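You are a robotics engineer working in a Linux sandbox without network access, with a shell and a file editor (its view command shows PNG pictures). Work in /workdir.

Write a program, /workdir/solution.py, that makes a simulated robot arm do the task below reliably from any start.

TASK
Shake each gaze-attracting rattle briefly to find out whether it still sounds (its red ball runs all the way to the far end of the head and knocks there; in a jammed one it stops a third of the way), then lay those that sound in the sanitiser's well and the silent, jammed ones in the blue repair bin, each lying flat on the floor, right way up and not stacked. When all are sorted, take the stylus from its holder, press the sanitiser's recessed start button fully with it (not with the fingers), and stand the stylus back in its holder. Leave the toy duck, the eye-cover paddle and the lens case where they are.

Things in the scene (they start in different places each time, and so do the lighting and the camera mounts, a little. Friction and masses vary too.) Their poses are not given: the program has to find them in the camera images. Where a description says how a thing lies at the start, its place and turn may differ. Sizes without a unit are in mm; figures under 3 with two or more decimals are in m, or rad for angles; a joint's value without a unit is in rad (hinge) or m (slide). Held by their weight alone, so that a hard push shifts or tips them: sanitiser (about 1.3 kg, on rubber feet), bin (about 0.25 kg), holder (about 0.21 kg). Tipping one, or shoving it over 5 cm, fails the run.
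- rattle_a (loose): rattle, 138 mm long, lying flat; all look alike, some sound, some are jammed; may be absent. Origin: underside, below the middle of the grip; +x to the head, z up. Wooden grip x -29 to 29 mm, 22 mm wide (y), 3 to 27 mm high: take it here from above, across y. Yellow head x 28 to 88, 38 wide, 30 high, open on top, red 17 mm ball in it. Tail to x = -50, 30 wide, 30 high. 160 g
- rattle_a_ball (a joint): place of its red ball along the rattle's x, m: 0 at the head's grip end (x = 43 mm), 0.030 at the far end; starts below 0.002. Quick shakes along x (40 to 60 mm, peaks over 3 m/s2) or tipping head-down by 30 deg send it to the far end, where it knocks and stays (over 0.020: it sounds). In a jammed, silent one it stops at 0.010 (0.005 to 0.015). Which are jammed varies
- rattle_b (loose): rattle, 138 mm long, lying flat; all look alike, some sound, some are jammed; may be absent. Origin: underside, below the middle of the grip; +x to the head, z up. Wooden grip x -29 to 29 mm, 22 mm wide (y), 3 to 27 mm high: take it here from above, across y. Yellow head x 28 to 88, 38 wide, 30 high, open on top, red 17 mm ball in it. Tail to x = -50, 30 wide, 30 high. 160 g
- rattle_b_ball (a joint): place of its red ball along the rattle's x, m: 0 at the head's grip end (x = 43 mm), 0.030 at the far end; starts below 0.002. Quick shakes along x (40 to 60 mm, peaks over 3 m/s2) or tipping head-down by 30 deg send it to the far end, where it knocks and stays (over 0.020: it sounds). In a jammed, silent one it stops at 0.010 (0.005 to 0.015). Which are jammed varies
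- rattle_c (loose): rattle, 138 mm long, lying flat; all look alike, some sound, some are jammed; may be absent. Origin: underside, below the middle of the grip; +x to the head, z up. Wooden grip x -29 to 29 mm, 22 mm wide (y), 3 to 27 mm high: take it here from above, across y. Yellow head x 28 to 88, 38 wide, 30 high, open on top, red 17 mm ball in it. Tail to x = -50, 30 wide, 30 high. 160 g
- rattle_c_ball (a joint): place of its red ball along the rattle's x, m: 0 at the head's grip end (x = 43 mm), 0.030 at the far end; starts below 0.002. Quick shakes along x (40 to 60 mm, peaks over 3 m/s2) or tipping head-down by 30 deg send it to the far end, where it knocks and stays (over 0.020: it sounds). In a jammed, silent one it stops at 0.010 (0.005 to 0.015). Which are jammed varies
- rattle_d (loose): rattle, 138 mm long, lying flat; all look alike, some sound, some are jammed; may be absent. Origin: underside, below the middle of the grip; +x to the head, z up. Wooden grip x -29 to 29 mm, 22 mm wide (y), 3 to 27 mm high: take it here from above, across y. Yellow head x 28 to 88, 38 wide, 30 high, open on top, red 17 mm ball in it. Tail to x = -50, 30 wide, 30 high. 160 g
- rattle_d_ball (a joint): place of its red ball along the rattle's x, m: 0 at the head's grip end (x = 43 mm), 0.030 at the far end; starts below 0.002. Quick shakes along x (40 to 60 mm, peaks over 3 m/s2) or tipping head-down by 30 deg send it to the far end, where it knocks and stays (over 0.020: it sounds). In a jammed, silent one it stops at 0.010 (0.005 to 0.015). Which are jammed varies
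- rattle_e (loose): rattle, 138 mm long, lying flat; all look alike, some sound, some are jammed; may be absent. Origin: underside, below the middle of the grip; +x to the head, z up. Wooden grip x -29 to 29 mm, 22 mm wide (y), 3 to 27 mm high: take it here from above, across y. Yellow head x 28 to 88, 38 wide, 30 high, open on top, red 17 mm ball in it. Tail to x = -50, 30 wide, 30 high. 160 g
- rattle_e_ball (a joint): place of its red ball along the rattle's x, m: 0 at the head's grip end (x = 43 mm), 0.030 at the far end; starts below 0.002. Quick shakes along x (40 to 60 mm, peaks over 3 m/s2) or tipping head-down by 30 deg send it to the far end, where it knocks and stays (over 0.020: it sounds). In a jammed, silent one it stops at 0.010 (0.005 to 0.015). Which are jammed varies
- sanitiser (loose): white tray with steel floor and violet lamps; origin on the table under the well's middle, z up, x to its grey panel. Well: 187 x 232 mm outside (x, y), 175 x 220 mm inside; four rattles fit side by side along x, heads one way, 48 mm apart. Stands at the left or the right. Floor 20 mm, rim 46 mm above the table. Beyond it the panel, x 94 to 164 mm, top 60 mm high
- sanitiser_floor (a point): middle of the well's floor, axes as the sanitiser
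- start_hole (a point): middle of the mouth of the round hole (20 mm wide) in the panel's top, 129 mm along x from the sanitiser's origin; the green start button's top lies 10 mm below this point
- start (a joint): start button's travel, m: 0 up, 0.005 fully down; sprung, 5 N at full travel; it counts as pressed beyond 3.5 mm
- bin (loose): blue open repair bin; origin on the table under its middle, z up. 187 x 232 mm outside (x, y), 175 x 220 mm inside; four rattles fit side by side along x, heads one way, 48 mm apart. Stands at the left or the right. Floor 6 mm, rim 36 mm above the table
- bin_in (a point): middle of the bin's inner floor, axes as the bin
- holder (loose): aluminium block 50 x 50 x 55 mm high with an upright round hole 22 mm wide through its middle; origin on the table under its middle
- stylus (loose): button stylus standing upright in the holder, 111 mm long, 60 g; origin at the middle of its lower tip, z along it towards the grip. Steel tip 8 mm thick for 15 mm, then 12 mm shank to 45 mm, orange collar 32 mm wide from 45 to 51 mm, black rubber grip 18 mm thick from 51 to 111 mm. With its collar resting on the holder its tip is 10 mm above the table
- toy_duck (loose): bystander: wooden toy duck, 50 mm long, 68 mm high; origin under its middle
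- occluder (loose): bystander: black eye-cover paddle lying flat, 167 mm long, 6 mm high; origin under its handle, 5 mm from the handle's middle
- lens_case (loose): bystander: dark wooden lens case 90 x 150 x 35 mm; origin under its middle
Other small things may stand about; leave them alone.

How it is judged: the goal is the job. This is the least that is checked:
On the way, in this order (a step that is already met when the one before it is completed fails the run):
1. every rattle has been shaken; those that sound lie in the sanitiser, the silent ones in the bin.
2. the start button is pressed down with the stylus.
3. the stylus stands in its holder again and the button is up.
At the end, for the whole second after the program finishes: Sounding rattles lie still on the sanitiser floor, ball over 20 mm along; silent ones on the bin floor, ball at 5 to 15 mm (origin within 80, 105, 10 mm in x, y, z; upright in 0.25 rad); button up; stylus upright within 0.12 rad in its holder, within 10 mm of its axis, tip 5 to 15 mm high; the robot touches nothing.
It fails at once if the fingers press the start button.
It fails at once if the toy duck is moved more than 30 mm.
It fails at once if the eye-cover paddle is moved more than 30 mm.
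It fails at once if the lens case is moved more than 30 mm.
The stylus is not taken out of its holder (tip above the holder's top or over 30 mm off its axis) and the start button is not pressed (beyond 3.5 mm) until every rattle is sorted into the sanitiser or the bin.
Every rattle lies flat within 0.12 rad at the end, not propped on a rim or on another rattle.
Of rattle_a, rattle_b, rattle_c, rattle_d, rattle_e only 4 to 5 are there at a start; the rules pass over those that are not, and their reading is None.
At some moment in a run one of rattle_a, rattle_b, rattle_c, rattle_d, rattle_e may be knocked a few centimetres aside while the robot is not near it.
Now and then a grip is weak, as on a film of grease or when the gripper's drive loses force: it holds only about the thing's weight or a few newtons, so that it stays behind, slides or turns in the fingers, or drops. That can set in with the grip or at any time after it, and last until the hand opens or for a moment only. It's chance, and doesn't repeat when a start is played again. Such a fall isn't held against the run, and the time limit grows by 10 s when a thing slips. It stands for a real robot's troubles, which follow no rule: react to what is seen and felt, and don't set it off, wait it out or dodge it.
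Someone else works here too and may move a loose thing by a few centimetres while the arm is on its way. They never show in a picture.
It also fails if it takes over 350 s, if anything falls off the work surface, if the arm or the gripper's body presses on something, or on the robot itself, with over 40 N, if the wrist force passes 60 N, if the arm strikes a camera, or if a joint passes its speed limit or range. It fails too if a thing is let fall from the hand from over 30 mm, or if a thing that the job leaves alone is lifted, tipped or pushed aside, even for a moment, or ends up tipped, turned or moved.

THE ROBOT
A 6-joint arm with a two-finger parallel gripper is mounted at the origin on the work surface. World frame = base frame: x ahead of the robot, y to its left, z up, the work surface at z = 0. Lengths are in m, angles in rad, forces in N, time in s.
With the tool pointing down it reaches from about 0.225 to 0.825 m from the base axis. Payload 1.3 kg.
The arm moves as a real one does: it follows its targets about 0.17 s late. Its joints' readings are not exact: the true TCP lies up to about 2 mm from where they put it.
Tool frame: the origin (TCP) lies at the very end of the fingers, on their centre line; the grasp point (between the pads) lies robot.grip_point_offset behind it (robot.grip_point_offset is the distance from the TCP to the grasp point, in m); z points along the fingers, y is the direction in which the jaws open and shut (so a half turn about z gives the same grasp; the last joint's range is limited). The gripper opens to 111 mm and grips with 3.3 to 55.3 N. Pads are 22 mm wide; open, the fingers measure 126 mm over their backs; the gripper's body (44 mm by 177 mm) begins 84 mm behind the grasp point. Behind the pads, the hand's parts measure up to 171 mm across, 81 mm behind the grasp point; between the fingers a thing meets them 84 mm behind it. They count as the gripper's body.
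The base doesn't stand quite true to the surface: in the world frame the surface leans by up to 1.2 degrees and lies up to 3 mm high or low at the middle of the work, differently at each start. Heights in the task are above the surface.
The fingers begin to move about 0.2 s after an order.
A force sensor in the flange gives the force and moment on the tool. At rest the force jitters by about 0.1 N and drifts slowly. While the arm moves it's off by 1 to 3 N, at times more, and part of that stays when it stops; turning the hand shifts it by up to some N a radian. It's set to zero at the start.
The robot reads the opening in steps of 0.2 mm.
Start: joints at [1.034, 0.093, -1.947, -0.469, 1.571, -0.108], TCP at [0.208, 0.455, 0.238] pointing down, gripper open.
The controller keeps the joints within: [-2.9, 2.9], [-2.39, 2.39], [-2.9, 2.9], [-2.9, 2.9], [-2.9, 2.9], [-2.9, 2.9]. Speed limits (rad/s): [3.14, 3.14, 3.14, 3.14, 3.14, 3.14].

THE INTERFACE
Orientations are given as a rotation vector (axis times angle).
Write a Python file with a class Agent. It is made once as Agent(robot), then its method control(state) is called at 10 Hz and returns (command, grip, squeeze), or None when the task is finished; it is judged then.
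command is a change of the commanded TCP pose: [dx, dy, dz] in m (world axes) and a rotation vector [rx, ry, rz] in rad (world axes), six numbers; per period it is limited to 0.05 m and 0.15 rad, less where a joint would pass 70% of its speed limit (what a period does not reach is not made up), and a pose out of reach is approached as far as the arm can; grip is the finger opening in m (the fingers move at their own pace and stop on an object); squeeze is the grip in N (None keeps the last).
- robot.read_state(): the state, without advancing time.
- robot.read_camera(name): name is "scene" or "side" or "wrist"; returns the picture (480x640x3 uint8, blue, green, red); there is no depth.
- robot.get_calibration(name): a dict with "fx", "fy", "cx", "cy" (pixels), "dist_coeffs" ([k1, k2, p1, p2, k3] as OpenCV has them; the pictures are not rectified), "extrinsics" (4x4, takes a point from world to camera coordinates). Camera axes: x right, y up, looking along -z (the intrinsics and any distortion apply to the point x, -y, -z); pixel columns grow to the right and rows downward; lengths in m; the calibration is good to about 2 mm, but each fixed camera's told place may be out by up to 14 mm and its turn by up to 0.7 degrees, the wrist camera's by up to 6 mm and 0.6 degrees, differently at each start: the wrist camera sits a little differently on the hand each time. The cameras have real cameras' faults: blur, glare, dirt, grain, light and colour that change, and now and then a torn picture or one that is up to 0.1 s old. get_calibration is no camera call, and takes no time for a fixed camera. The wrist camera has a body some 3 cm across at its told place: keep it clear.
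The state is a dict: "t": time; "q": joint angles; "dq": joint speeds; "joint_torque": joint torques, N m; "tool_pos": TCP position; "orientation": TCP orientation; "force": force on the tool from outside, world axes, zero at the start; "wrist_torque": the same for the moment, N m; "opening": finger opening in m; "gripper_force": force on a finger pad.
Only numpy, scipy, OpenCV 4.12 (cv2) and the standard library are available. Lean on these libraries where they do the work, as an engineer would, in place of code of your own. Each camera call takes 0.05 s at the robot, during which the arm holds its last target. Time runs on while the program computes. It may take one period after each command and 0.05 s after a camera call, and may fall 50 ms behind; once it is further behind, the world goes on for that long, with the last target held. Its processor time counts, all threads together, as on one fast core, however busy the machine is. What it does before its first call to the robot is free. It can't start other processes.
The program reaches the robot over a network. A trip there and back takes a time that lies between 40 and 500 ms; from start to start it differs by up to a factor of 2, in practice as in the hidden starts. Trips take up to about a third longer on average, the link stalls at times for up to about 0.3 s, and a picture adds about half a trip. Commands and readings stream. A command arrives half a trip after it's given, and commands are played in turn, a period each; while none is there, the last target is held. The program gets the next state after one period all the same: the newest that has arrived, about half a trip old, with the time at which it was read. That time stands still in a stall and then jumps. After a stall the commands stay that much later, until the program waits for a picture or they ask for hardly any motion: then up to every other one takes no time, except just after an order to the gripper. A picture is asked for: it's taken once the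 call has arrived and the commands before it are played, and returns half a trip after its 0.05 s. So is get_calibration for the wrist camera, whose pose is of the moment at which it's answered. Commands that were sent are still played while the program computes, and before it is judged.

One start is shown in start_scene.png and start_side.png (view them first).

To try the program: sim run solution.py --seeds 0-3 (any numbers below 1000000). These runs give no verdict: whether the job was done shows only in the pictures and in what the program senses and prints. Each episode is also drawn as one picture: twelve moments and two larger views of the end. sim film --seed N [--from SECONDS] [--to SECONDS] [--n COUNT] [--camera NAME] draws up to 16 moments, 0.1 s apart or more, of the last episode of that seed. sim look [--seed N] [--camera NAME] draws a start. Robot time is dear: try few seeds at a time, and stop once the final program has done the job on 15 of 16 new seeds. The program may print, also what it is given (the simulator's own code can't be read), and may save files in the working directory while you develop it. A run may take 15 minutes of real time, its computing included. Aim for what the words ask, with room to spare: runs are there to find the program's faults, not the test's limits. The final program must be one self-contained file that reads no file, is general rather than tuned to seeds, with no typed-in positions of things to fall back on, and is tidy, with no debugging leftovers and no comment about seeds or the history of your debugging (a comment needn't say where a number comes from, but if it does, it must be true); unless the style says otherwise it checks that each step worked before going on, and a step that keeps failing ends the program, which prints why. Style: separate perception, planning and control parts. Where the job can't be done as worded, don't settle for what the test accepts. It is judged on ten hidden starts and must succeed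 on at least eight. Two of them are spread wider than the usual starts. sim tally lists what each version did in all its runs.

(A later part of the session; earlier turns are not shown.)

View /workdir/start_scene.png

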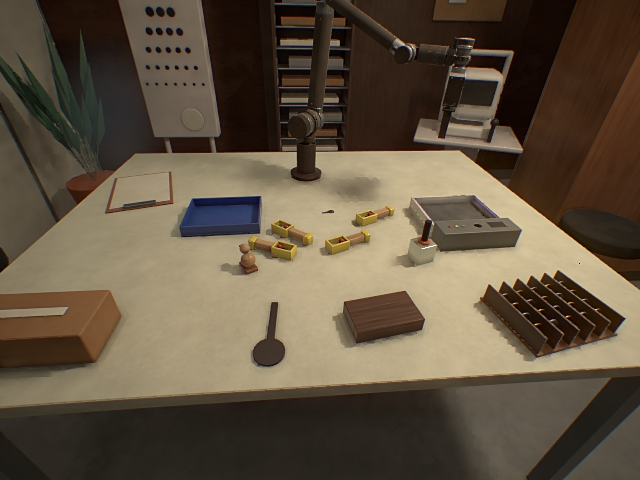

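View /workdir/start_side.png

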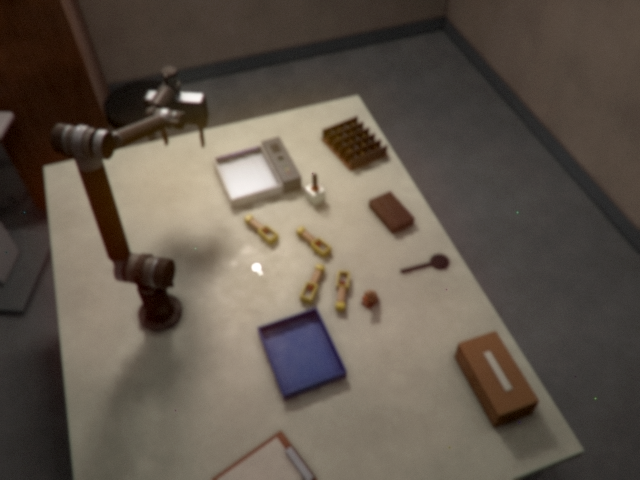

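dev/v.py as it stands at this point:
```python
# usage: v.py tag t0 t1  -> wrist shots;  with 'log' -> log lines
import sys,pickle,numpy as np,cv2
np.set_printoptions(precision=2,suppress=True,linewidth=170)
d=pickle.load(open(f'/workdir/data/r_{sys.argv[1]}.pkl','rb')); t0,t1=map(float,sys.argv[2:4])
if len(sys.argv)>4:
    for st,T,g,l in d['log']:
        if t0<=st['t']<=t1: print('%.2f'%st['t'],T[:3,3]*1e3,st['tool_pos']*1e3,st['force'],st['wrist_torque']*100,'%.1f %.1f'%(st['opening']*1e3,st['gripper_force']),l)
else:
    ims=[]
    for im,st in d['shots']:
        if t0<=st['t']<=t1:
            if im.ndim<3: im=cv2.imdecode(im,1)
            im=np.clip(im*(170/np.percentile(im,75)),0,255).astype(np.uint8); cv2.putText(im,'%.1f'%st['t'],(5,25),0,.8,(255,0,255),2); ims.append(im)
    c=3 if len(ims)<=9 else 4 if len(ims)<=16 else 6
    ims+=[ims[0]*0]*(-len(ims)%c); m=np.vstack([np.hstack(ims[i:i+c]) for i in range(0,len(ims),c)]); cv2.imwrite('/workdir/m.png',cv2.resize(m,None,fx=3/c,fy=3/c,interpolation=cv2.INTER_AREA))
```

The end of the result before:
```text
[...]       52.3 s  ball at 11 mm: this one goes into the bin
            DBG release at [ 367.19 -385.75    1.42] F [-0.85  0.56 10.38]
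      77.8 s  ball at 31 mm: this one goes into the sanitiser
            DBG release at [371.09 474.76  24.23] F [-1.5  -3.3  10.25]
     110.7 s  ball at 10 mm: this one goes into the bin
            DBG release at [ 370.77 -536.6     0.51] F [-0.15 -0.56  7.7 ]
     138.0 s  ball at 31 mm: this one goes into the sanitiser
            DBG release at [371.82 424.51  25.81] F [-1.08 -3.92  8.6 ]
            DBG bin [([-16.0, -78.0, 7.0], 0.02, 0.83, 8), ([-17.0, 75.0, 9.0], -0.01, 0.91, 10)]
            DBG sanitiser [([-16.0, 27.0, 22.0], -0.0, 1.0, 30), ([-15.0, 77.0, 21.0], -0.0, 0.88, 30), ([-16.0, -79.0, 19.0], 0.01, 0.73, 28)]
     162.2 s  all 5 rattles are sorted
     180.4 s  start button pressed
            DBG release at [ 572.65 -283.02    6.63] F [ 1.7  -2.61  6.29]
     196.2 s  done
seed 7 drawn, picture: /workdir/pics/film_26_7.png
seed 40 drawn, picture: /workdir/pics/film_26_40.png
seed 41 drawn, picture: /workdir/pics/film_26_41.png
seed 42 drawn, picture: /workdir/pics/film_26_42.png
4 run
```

```bash
cd /workdir; cat > dev/ends.py <<'E'
import sys,cv2,numpy as np
ims=[]
for f in sys.argv[1:]:
    im=cv2.imread(f)[675:].copy(); cv2.putText(im,f.split('_')[-1][:-4],(500,40),0,1.2,(255,0,255),3); ims.append(im)
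ims+=[ims[0]*0]*(len(ims)%2)
cv2.imwrite('/workdir/m.png',np.vstack([np.hstack(ims[i:i+2]) for i in range(0,len(ims),2)]))
E
python3 dev/ends.py pics/film_26_{7,40,41,42}.png
```

View /workdir/m.png

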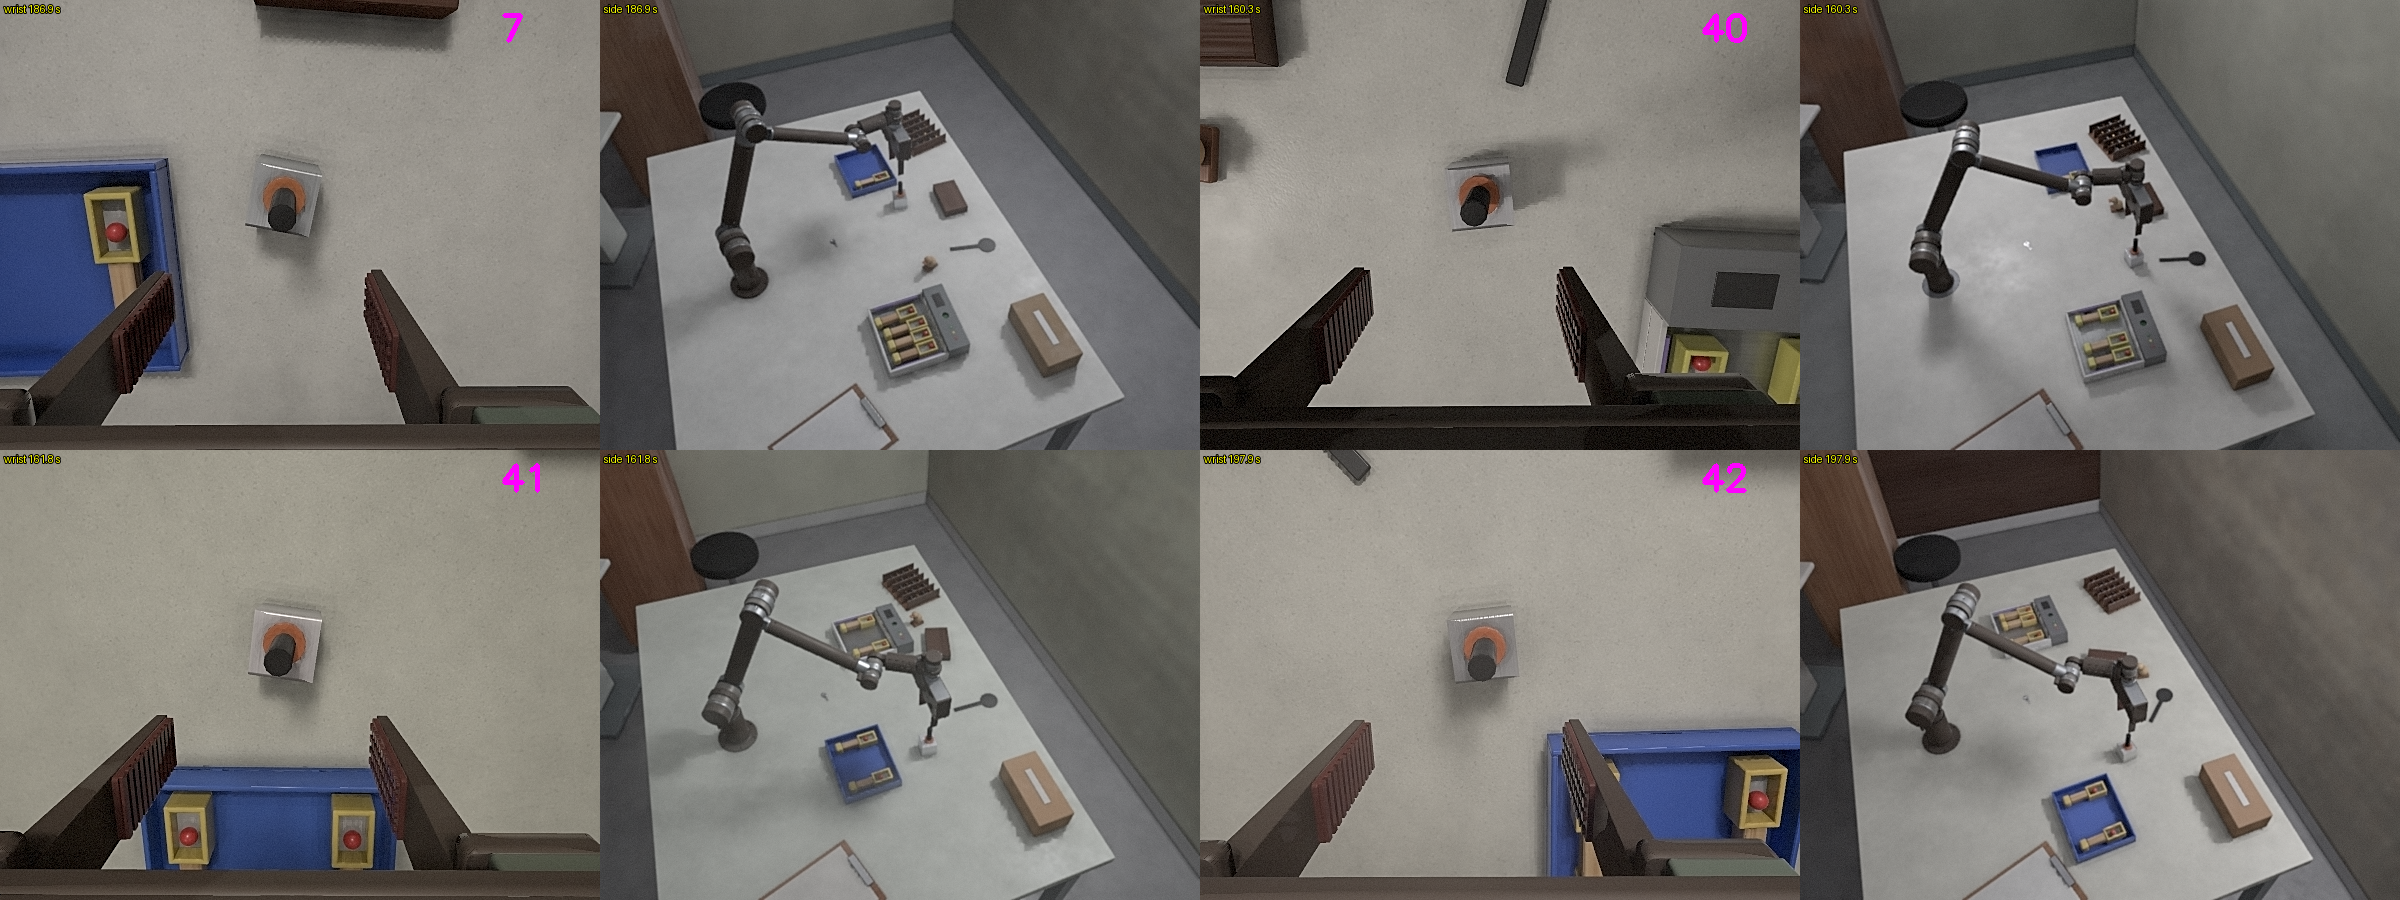

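```bash
cd /workdir; cat > dev/inj.py <<'E'

_B=Agent
class Agent(_B):
    n=0; t0=None; until=-1; seen=0; kinds=['carry','tray','soft','rim']
    def control(s,st):
        c=super().control(st)
        if c is None: return c
        cmd,g,sq=c; j=s.job; arm=j.arm; t=st['t']
        held=arm.load is not None and arm.load.width>.02
        if held and s.kinds and t>s.until+8 and getattr(j,'_going',False):
            mid=apply(arm.pose@arm.load.in_hand,RATTLE_MIDDLE); k=s.kinds[0]
            over=[tr for tr in j.scene.trays if tr.covers(mid,-.02)]; near=[tr for tr in j.scene.trays if tr.covers(mid,.02)]
            go={'carry':t>j._going+2 and not near,'soft':t>j._going+1.5,'rim':near and not over,
                'tray':over and arm.still() and any(np.linalg.norm((r.middle-mid)[:2])<.03 for r in j.scene.rattles)}
            k=next((k for k in s.kinds if go[k]),None) if s.n==0 or t>s.until+30 else None
            if k: s.kinds=[x for x in s.kinds if x!=k]; s.k=k; s.n+=1; s.until=t+(.8 if k!='soft' else 6); print('   INJECT',k,'%.1f'%t,mid)
        if t<s.until:
            if s.k=='soft': sq=3.3
            else: g=.028; arm.load and setattr(arm.load,'watched',False)
        if j.scene.holder is not None and j.scene.stylus is None: sq=3.3
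        return cmd,g,sq
_lay=Job.lay_in_tray
def _lay2(s,*a):
    s._going=s.arm.state['t']
    try: yield from _lay(s,*a)
    finally: s._going=False
Job.lay_in_tray=_lay2
E
cat dev/trial.py dev/inj.py > dev/faults.py; sed -i "s/kinds=\['carry','tray','soft','rim'\]/kinds=['tray','carry','rim']/" dev/faults.py; sim run dev/faults.py --seeds 40,43 > out.txt; cut -c1-260 out.txt
```

```text
seed 40: ran (173.02 s, 8.34 s of it while the program computed)
  peaks (forces smoothed over 0.04 s; joint_speed as a share of its limit): {'wrist_N': 11.58, 'joint_speed': 0.44}; upsets: ['rattle_d knocked at 30.2 s']
  printed:
    tag 50171
      13.9 s  found 4 rattles
      27.9 s  ball at 30 mm: this one goes into the sanitiser
       INJECT carry 30.2 [ 0.5  -0.09  0.08]
      31.7 s  sorting a rattle: it slipped out of the fingers
      44.4 s  ball at 30 mm: this one goes into the sanitiser
            DBG release at [ 434.03 -316.57   24.25] F [-1.95  1.75  7.87]
      65.3 s  ball at 29 mm: this one goes into the sanitiser
       INJECT rim 69.8 [ 0.42 -0.27  0.11]
      71.4 s  sorting a rattle: it slipped out of the fingers
      90.8 s  ball at 10 mm: this one goes into the bin
            DBG release at [533.01 326.31   2.39] F [-2.5  -2.06  9.12]
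     111.4 s  ball at 30 mm: this one goes into the sanitiser
       INJECT tray 116.8 [ 0.44 -0.45  0.08]
            DBG release at [ 432.83 -368.     35.76] F [-3.18  2.65 11.64]
            DBG bin [([-17.0, -73.0, 9.0], -0.01, 0.97, 10)]
            DBG sanitiser [([-19.0, 24.0, 22.0], -0.0, 1.0, 30), ([-29.0, -51.0, 22.0], -0.28, 0.99, 30), ([-20.0, 75.0, 22.0], -0.01, 0.99, 30)]
     137.1 s  all 4 rattles are sorted
     156.2 s  start button pressed
            DBG release at [ 656.8  -124.81    3.25] F [ 2.26 -1.36  5.3 ]
     171.3 s  done
seed 43: ran (251.4 s, 14.71 s of it while the program computed)
  peaks (forces smoothed over 0.04 s; joint_speed as a share of its limit): {'wrist_N': 10.76, 'joint_speed': 0.44}; upsets: ['rattle_d knocked at 35.2 s']
  printed:
    tag 25053
      13.5 s  found 5 rattles
      30.4 s  ball at 10 mm: this one goes into the bin
       INJECT carry 32.4 [ 0.4  -0.06  0.07]
      33.7 s  sorting a rattle: it slipped out of the fingers
      48.8 s  ball at 10 mm: this one goes into the bin
            DBG release at [ 426.37 -307.97    6.21] F [-3.02  0.64 10.87]
      67.7 s  ball at 30 mm: this one goes into the sanitiser
       INJECT rim 71.8 [0.36 0.34 0.08]
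      73.5 s  sorting a rattle: it slipped out of the fingers
      83.4 s  sorting a rattle: the grip has weakened to 25 N
            DBG release at [414.6  212.41  -1.9 ] F [-0.32  0.91 -0.28]
     101.9 s  ball at 10 mm: this one goes into the bin
            DBG release at [ 421.32 -457.93    6.97] F [-1.36  0.13  8.55]
     133.2 s  ball at 11 mm: this one goes into the bin
       INJECT tray 138.7 [ 0.44 -0.44  0.07]
     140.7 s  sorting a rattle: it slipped out of the fingers
     156.6 s  ball at 31 mm: this one goes into the sanitiser
            DBG release at [351.1  483.06  13.91] F [-2.24 -3.87 10.45]
            DBG bin [([-18.0, -77.0, 9.0], -0.0, 0.97, 10), ([-16.0, 76.0, 8.0], 0.01, 0.84, 10)]
            DBG sanitiser [([-12.0, 27.0, 21.0], 0.0, 0.94, 30), ([-14.0, -63.0, 21.0], 0.03, 0.88, 29)]
     188.4 s  4 rattles in sight, 0 unsorted, 1 unexplained yellow patches
            DBG bin [([-18.0, -77.0, 9.0], -0.0, 0.96, 10), ([-16.0, 76.0, 8.0], 0.01, 0.84, 10)]
            DBG sanitiser [([-12.0, 27.0, 21.0], 0.01, 0.97, 30), ([-13.0, -64.0, 20.0], 0.03, 0.86, 29)]
     208.5 s  4 rattles in sight, 0 unsorted, 1 unexplained yellow patches
            DBG bin [([-18.0, -77.0, 9.0], -0.0, 0.95, 10), ([-16.0, 76.0, 8.0], 0.01, 0.86, 10)]
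            DBG sanitiser [([-14.0, -63.0, 20.0], 0.03, 0.86, 29), ([-12.0, 27.0, 21.0], 0.0, 0.98, 30)]
     227.2 s  4 rattles in sight, 0 unsorted, 1 unexplained yellow patches
            DBG bin [([-16.0, 76.0, 8.0], 0.01, 0.84, 9), ([-18.0, -77.0, 9.0], -0.0, 0.95, 10)]
            DBG sanitiser [([-12.0, 27.0, 21.0], 0.0, 0.93, 30), ([-13.0, -64.0, 20.0], 0.03, 0.87, 29)]
     249.2 s  4 rattles in sight, 0 unsorted, 1 unexplained yellow patches
     249.2 s  giving up: not all rattles could be found lying right way up
seed 40 drawn, picture: /workdir/pics/film_28_40.png
seed 43 drawn, picture: /workdir/pics/film_28_43.png
2 run
```

View /workdir/pics/film_28_43.png

```bash
cd /workdir; python3 dev/v.py 25053 136 146; cp m.png m2.png; python3 dev/v.py 50171 114 128;  python3 dev/v.py 50171 116 123 log | cut -c1-150
```

View /workdir/m2.png

View /workdir/m.png

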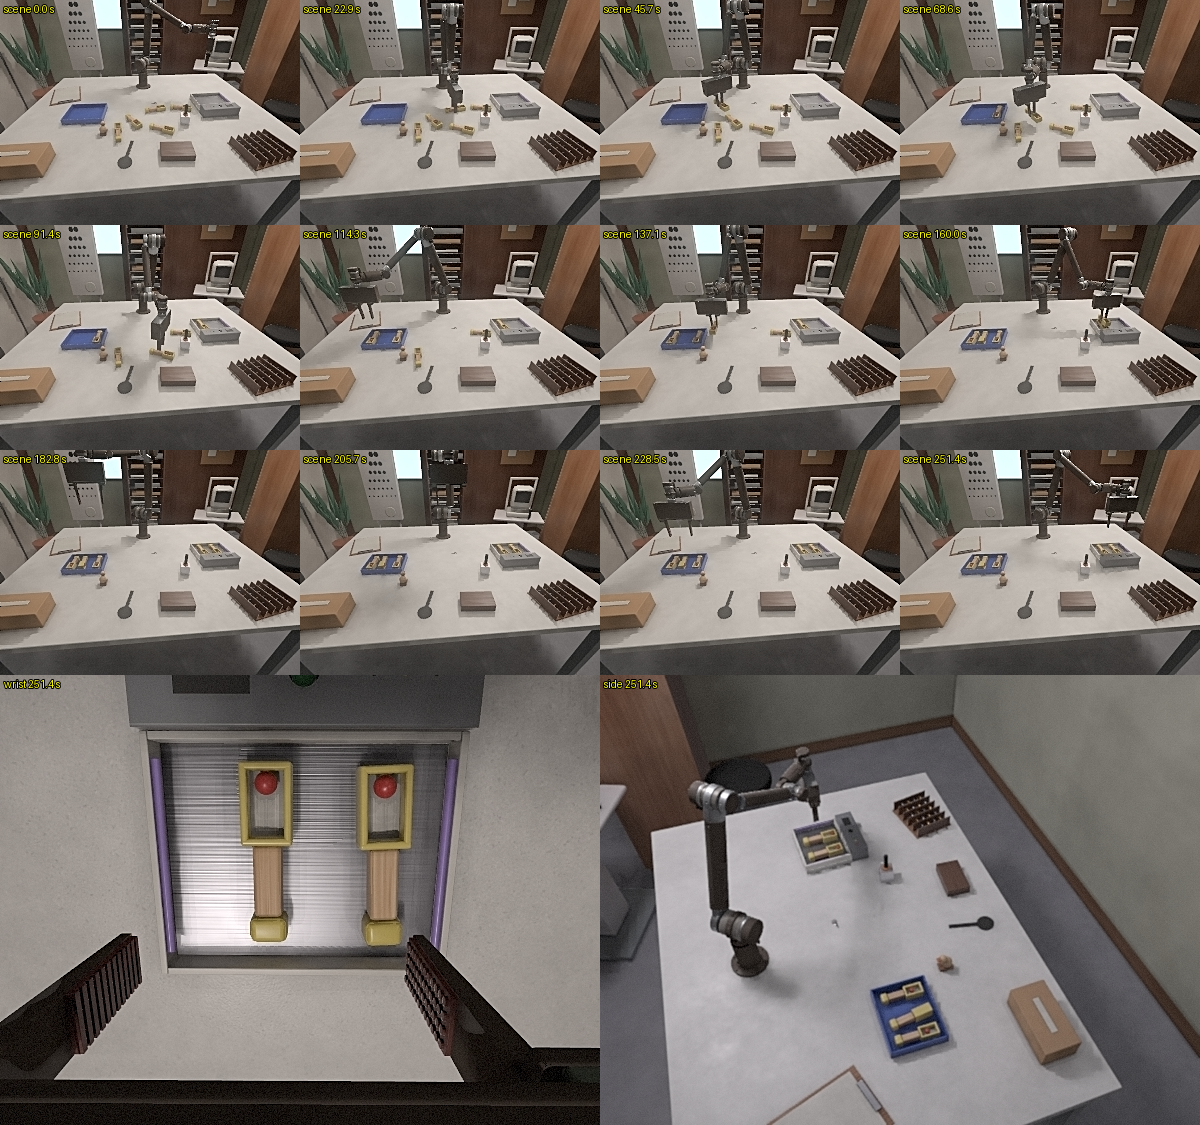

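```text
116.05 [ 436.59 -437.34   74.92] [ 427.71 -370.95   79.44] [-0.12 -0.74 -2.15] [1.96 4.65 1.47] 21.9 44.9 True
116.15 [ 437.22 -446.08   74.92] [ 428.99 -392.75   79.45] [ 0.51 -0.18 -2.92] [-1.42  3.84  1.46] 21.9 44.9 True
116.23 [ 437.54 -450.46   74.92] [ 429.83 -409.78   79.53] [ 0.61  0.25 -3.08] [-5.27  5.01 -1.23] 21.9 44.9 True
116.35 [ 437.54 -450.46   74.92] [ 430.79 -429.48   79.53] [ 0.62 -0.67 -2.16] [-4.95  4.22  0.25] 21.9 44.9 True
116.44 [ 437.54 -450.46   74.92] [ 431.31 -441.03   79.5 ] [ 0.35 -0.09 -2.3 ] [-4.91  2.9  -1.47] 21.9 44.9 True
116.54 [ 437.54 -450.46   74.92] [ 432.82 -448.71   78.63] [ 0.22 -0.65 -1.58] [-6.9   5.43 -0.34] 21.9 44.9 True
116.64 [ 437.54 -450.46   74.92] [ 434.52 -451.05   77.02] [ 0.   -0.27 -1.66] [-3.04  4.32  0.61] 21.9 44.9 True
116.75 [ 437.54 -450.46   74.92] [ 435.65 -451.4    75.88] [ 0.07  0.05 -2.55] [-0.87  1.32  0.27] 21.9 44.9 True
116.83 [ 437.54 -450.46   74.92] [ 435.77 -451.71   75.42] [ 0.24 -0.52 -2.04] [-1.49  6.22  0.54] 21.9 44.9 True
116.93 [ 437.54 -450.46   74.92] [ 436.1  -451.65   75.12] [ 0.32 -0.21 -2.27] [0.3  3.69 0.72] 21.9 44.9 True
117.04 [ 437.54 -450.46   74.92] [ 436.21 -451.69   74.97] [ 0.18 -0.66 -1.62] [-0.82  5.56  2.21] 21.9 44.9 True
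117.14 [ 437.54 -450.46   74.92] [ 436.3  -451.67   74.91] [-0.01 -0.57 -1.83] [-2.92  6.99  0.42] 21.9 44.9 True
117.25 [ 437.54 -450.46   74.92] [ 437.46 -451.76   75.91] [-0.67 -0.62 -0.6 ] [ 1.02 -0.16  1.3 ] 26.1 0.0 True
117.33 [ 437.54 -450.46   74.92] [ 437.84 -451.67   75.95] [-0.67 -0.35 -1.26] [1.84 0.89 1.26] 27.7 0.0 True
117.45 [ 437.54 -450.46   74.92] [ 438.19 -451.54   76.12] [-0.08 -0.54 -0.51] [-1.29  0.83  0.34] 27.9 0.0 True
117.53 [ 437.54 -450.46   74.92] [ 438.19 -451.36   75.95] [-0.26  0.04 -0.32] [0.06 3.42 0.15] 28.1 0.0 True
117.64 [ 438.44 -447.     75.96] [ 438.24 -451.31   75.96] [ 0.17 -0.03 -0.67] [-1.22  2.95  0.53] 28.1 0.0 True
118.52 [ 438.83 -438.39   75.96] [ 438.19 -451.2    75.24] [ 0.67 -0.32  0.04] [-1.55  6.    0.31] 28.1 0.0 True
118.62 [ 439.41 -425.47   75.96] [ 438.18 -451.2    75.24] [ 0.73 -0.27  0.02] [-1.37  6.16  0.16] 28.1 0.0 True
118.72 [ 440.2  -408.24   75.96] [ 438.99 -450.44   75.26] [-0.24 -1.75 -0.36] [0.35 2.71 2.06] 28.1 0.0 True
118.82 [ 440.98 -391.01   75.96] [ 439.27 -446.81   74.03] [-0.25 -3.44  1.4 ] [-33.73 -12.76   1.36] 21.6 45.0 True
118.89 [ 441.57 -378.09   75.96] [ 439.09 -440.01   73.98] [ 0.25 -3.16  1.32] [-31.31  -0.3    2.32] 21.6 45.0 True
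118.89 [ 441.96 -369.48   75.96] [ 439.09 -440.01   73.98] [ 0.25 -3.16  1.32] [-31.31  -0.3    2.32] 21.6 45.0 True
118.89 [ 442.15 -365.17   75.96] [ 439.09 -440.01   73.98] [ 0.25 -3.16  1.32] [-31.31  -0.3    2.32] 21.6 45.0 True
119.22 [ 442.15 -365.17   75.73] [ 442.39 -390.19   71.26] [ 0.02  0.02 -3.21] [5.83 7.1  1.71] 21.6 45.0 True
119.32 [ 442.15 -365.17   75.51] [ 445.63 -382.45   71.65] [ 1.23 -0.23 -2.71] [ 10.96 -11.94   2.8 ] 21.6 45.0 True
119.42 [ 442.15 -365.17   75.28] [ 439.5  -382.     73.47] [ 0.42 -0.97 -2.56] [-2.8   6.44  2.91] 21.6 45.0 True
119.52 [ 442.15 -365.17   75.06] [ 437.53 -376.98   73.92] [-0.04 -1.13 -1.52] [-6.18 12.6   0.91] 21.6 45.0 True
119.62 [ 442.15 -365.17   74.83] [ 442.55 -366.34   74.46] [ 1.41 -0.2  -2.33] [13.83 -4.98  2.64] 21.6 45.0 True
119.72 [ 442.15 -365.17   74.83] [ 444.02 -362.13   74.62] [ 0.25  0.23 -2.82] [1.91 2.69 1.91] 21.6 45.0 True
119.83 [ 442.15 -365.17   74.83] [ 442.12 -363.6    74.55] [ 0.07 -0.35 -3.12] [-5.03  8.88  0.96] 21.6 45.0 True
119.92 [ 442.15 -365.17   74.83] [ 442.21 -363.76   74.39] [ 1.27 -0.63 -1.97] [5.43 2.75 1.83] 21.6 45.0 True
120.03 [ 442.15 -365.17   74.83] [ 438.2  -368.24   74.54] [-1.37 -1.54 -2.13] [-29.65  29.12  -0.95] 21.6 45.0 True
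120.12 [ 442.15 -365.17   74.83] [ 441.92 -364.25   74.46] [-0.2   0.16 -2.36] [ 3.95 -1.67  0.61] 21.6 45.0 True
120.22 [ 442.15 -365.17   74.83] [ 441.26 -364.91   74.49] [-0.52 -1.32 -2.43] [3.32 0.99 2.9 ] 21.6 45.0 True
120.33 [ 442.15 -365.17   74.83] [ 439.59 -366.85   74.52] [ 0.51 -0.15 -3.08] [-0.92  1.97  0.23] 21.6 45.0 True
120.42 [ 442.15 -365.17   74.83] [ 440.07 -366.36   74.53] [ 1.02 -1.09 -2.32] [2.26 4.49 3.71] 21.6 45.0 True
120.52 [ 442.15 -365.17   74.83] [ 441.45 -364.87   74.5 ] [ 0.24 -1.39 -2.11] [4.03 2.47 3.67] 21.6 45.0 True
120.62 [ 442.15 -365.17   74.83] [ 441.06 -365.16   74.51] [-0.39 -0.89 -2.72] [1.89 2.23 2.6 ] 21.6 45.0 True
120.72 [ 442.15 -365.17   74.83] [ 440.72 -365.52   74.53] [ 0.3  -1.2  -2.09] [2.48 4.59 2.78] 21.6 45.0 True
120.83 [ 442.03 -365.29   74.83] [ 440.93 -365.27   74.51] [ 0.4  -0.96 -2.47] [1.14 3.54 2.93] 21.6 45.0 True
121.58 [ 441.91 -365.41   74.83] [ 441.01 -365.14   74.52] [ 0.64 -0.82 -2.21] [0.62 5.08 2.73] 21.6 45.0 True
121.68 [ 441.78 -365.52   74.83] [ 441.01 -365.14   74.52] [ 0.51 -1.   -1.86] [0.78 5.72 3.13] 21.6 45.0 True
121.78 [ 441.78 -365.52   74.83] [ 441.02 -365.15   74.53] [ 0.4  -1.19 -2.18] [0.72 5.79 2.71] 21.6 45.0 True
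121.88 [ 441.78 -365.52   74.83] [ 441.07 -365.06   74.51] [ 0.59 -0.37 -2.62] [0.64 5.45 2.28] 21.6 45.0 True
121.98 [ 441.78 -365.52   74.83] [ 440.63 -364.67   74.1 ] [-0.16 -0.74 -2.05] [0.02 3.62 1.97] 21.6 45.0 True
122.08 [ 441.78 -365.52   74.83] [ 440.29 -364.31   73.75] [-0.26 -0.53 -2.61] [-0.37  0.95  1.51] 21.6 45.0 True
122.18 [ 441.78 -365.52   74.83] [ 440.08 -363.98   73.46] [ 0.07 -0.09 -2.82] [-1.92  4.54  1.46] 21.6 45.0 True
122.28 [ 441.78 -365.52   74.83] [ 440.35 -363.66   73.52] [-0.39 -0.6  -2.73] [0.05 1.03 1.24] 21.6 45.0 True
122.38 [ 441.78 -365.52   74.83] [ 440.19 -363.47   72.93] [-0.01  0.08 -1.91] [-1.53  3.69  0.22] 21.6 45.0 True
122.48 [ 441.78 -365.52   74.83] [ 440.17 -363.47   72.63] [ 0.15 -0.3  -2.89] [0.44 4.02 1.  ] 21.6 45.0 True
122.58 [ 441.78 -365.52   74.83] [ 440.68 -363.98   73.13] [ 0.17 -0.88 -2.61] [-2.27  1.48  0.47] 21.6 45.0 True
122.68 [ 441.78 -365.52   74.83] [ 440.99 -364.26   73.43] [-0.13 -0.34 -2.41] [-0.76  1.58  1.03] 21.6 45.0 True
122.77 [ 441.78 -365.52   74.83] [ 441.11 -364.39   73.56] [ 0.13 -0.89 -2.49] [0.17 3.57 2.31] 21.6 45.0 True
122.88 [ 441.78 -365.52   74.83] [ 441.18 -364.47   73.65] [ 0.26 -1.   -2.19] [1.15 4.45 2.76] 21.6 45.0 True
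122.98 [ 441.78 -365.52   74.83] [ 441.16 -364.42   73.61] [-0.18 -0.38 -2.61] [0.14 3.3  2.17] 21.6 45.0 True
```

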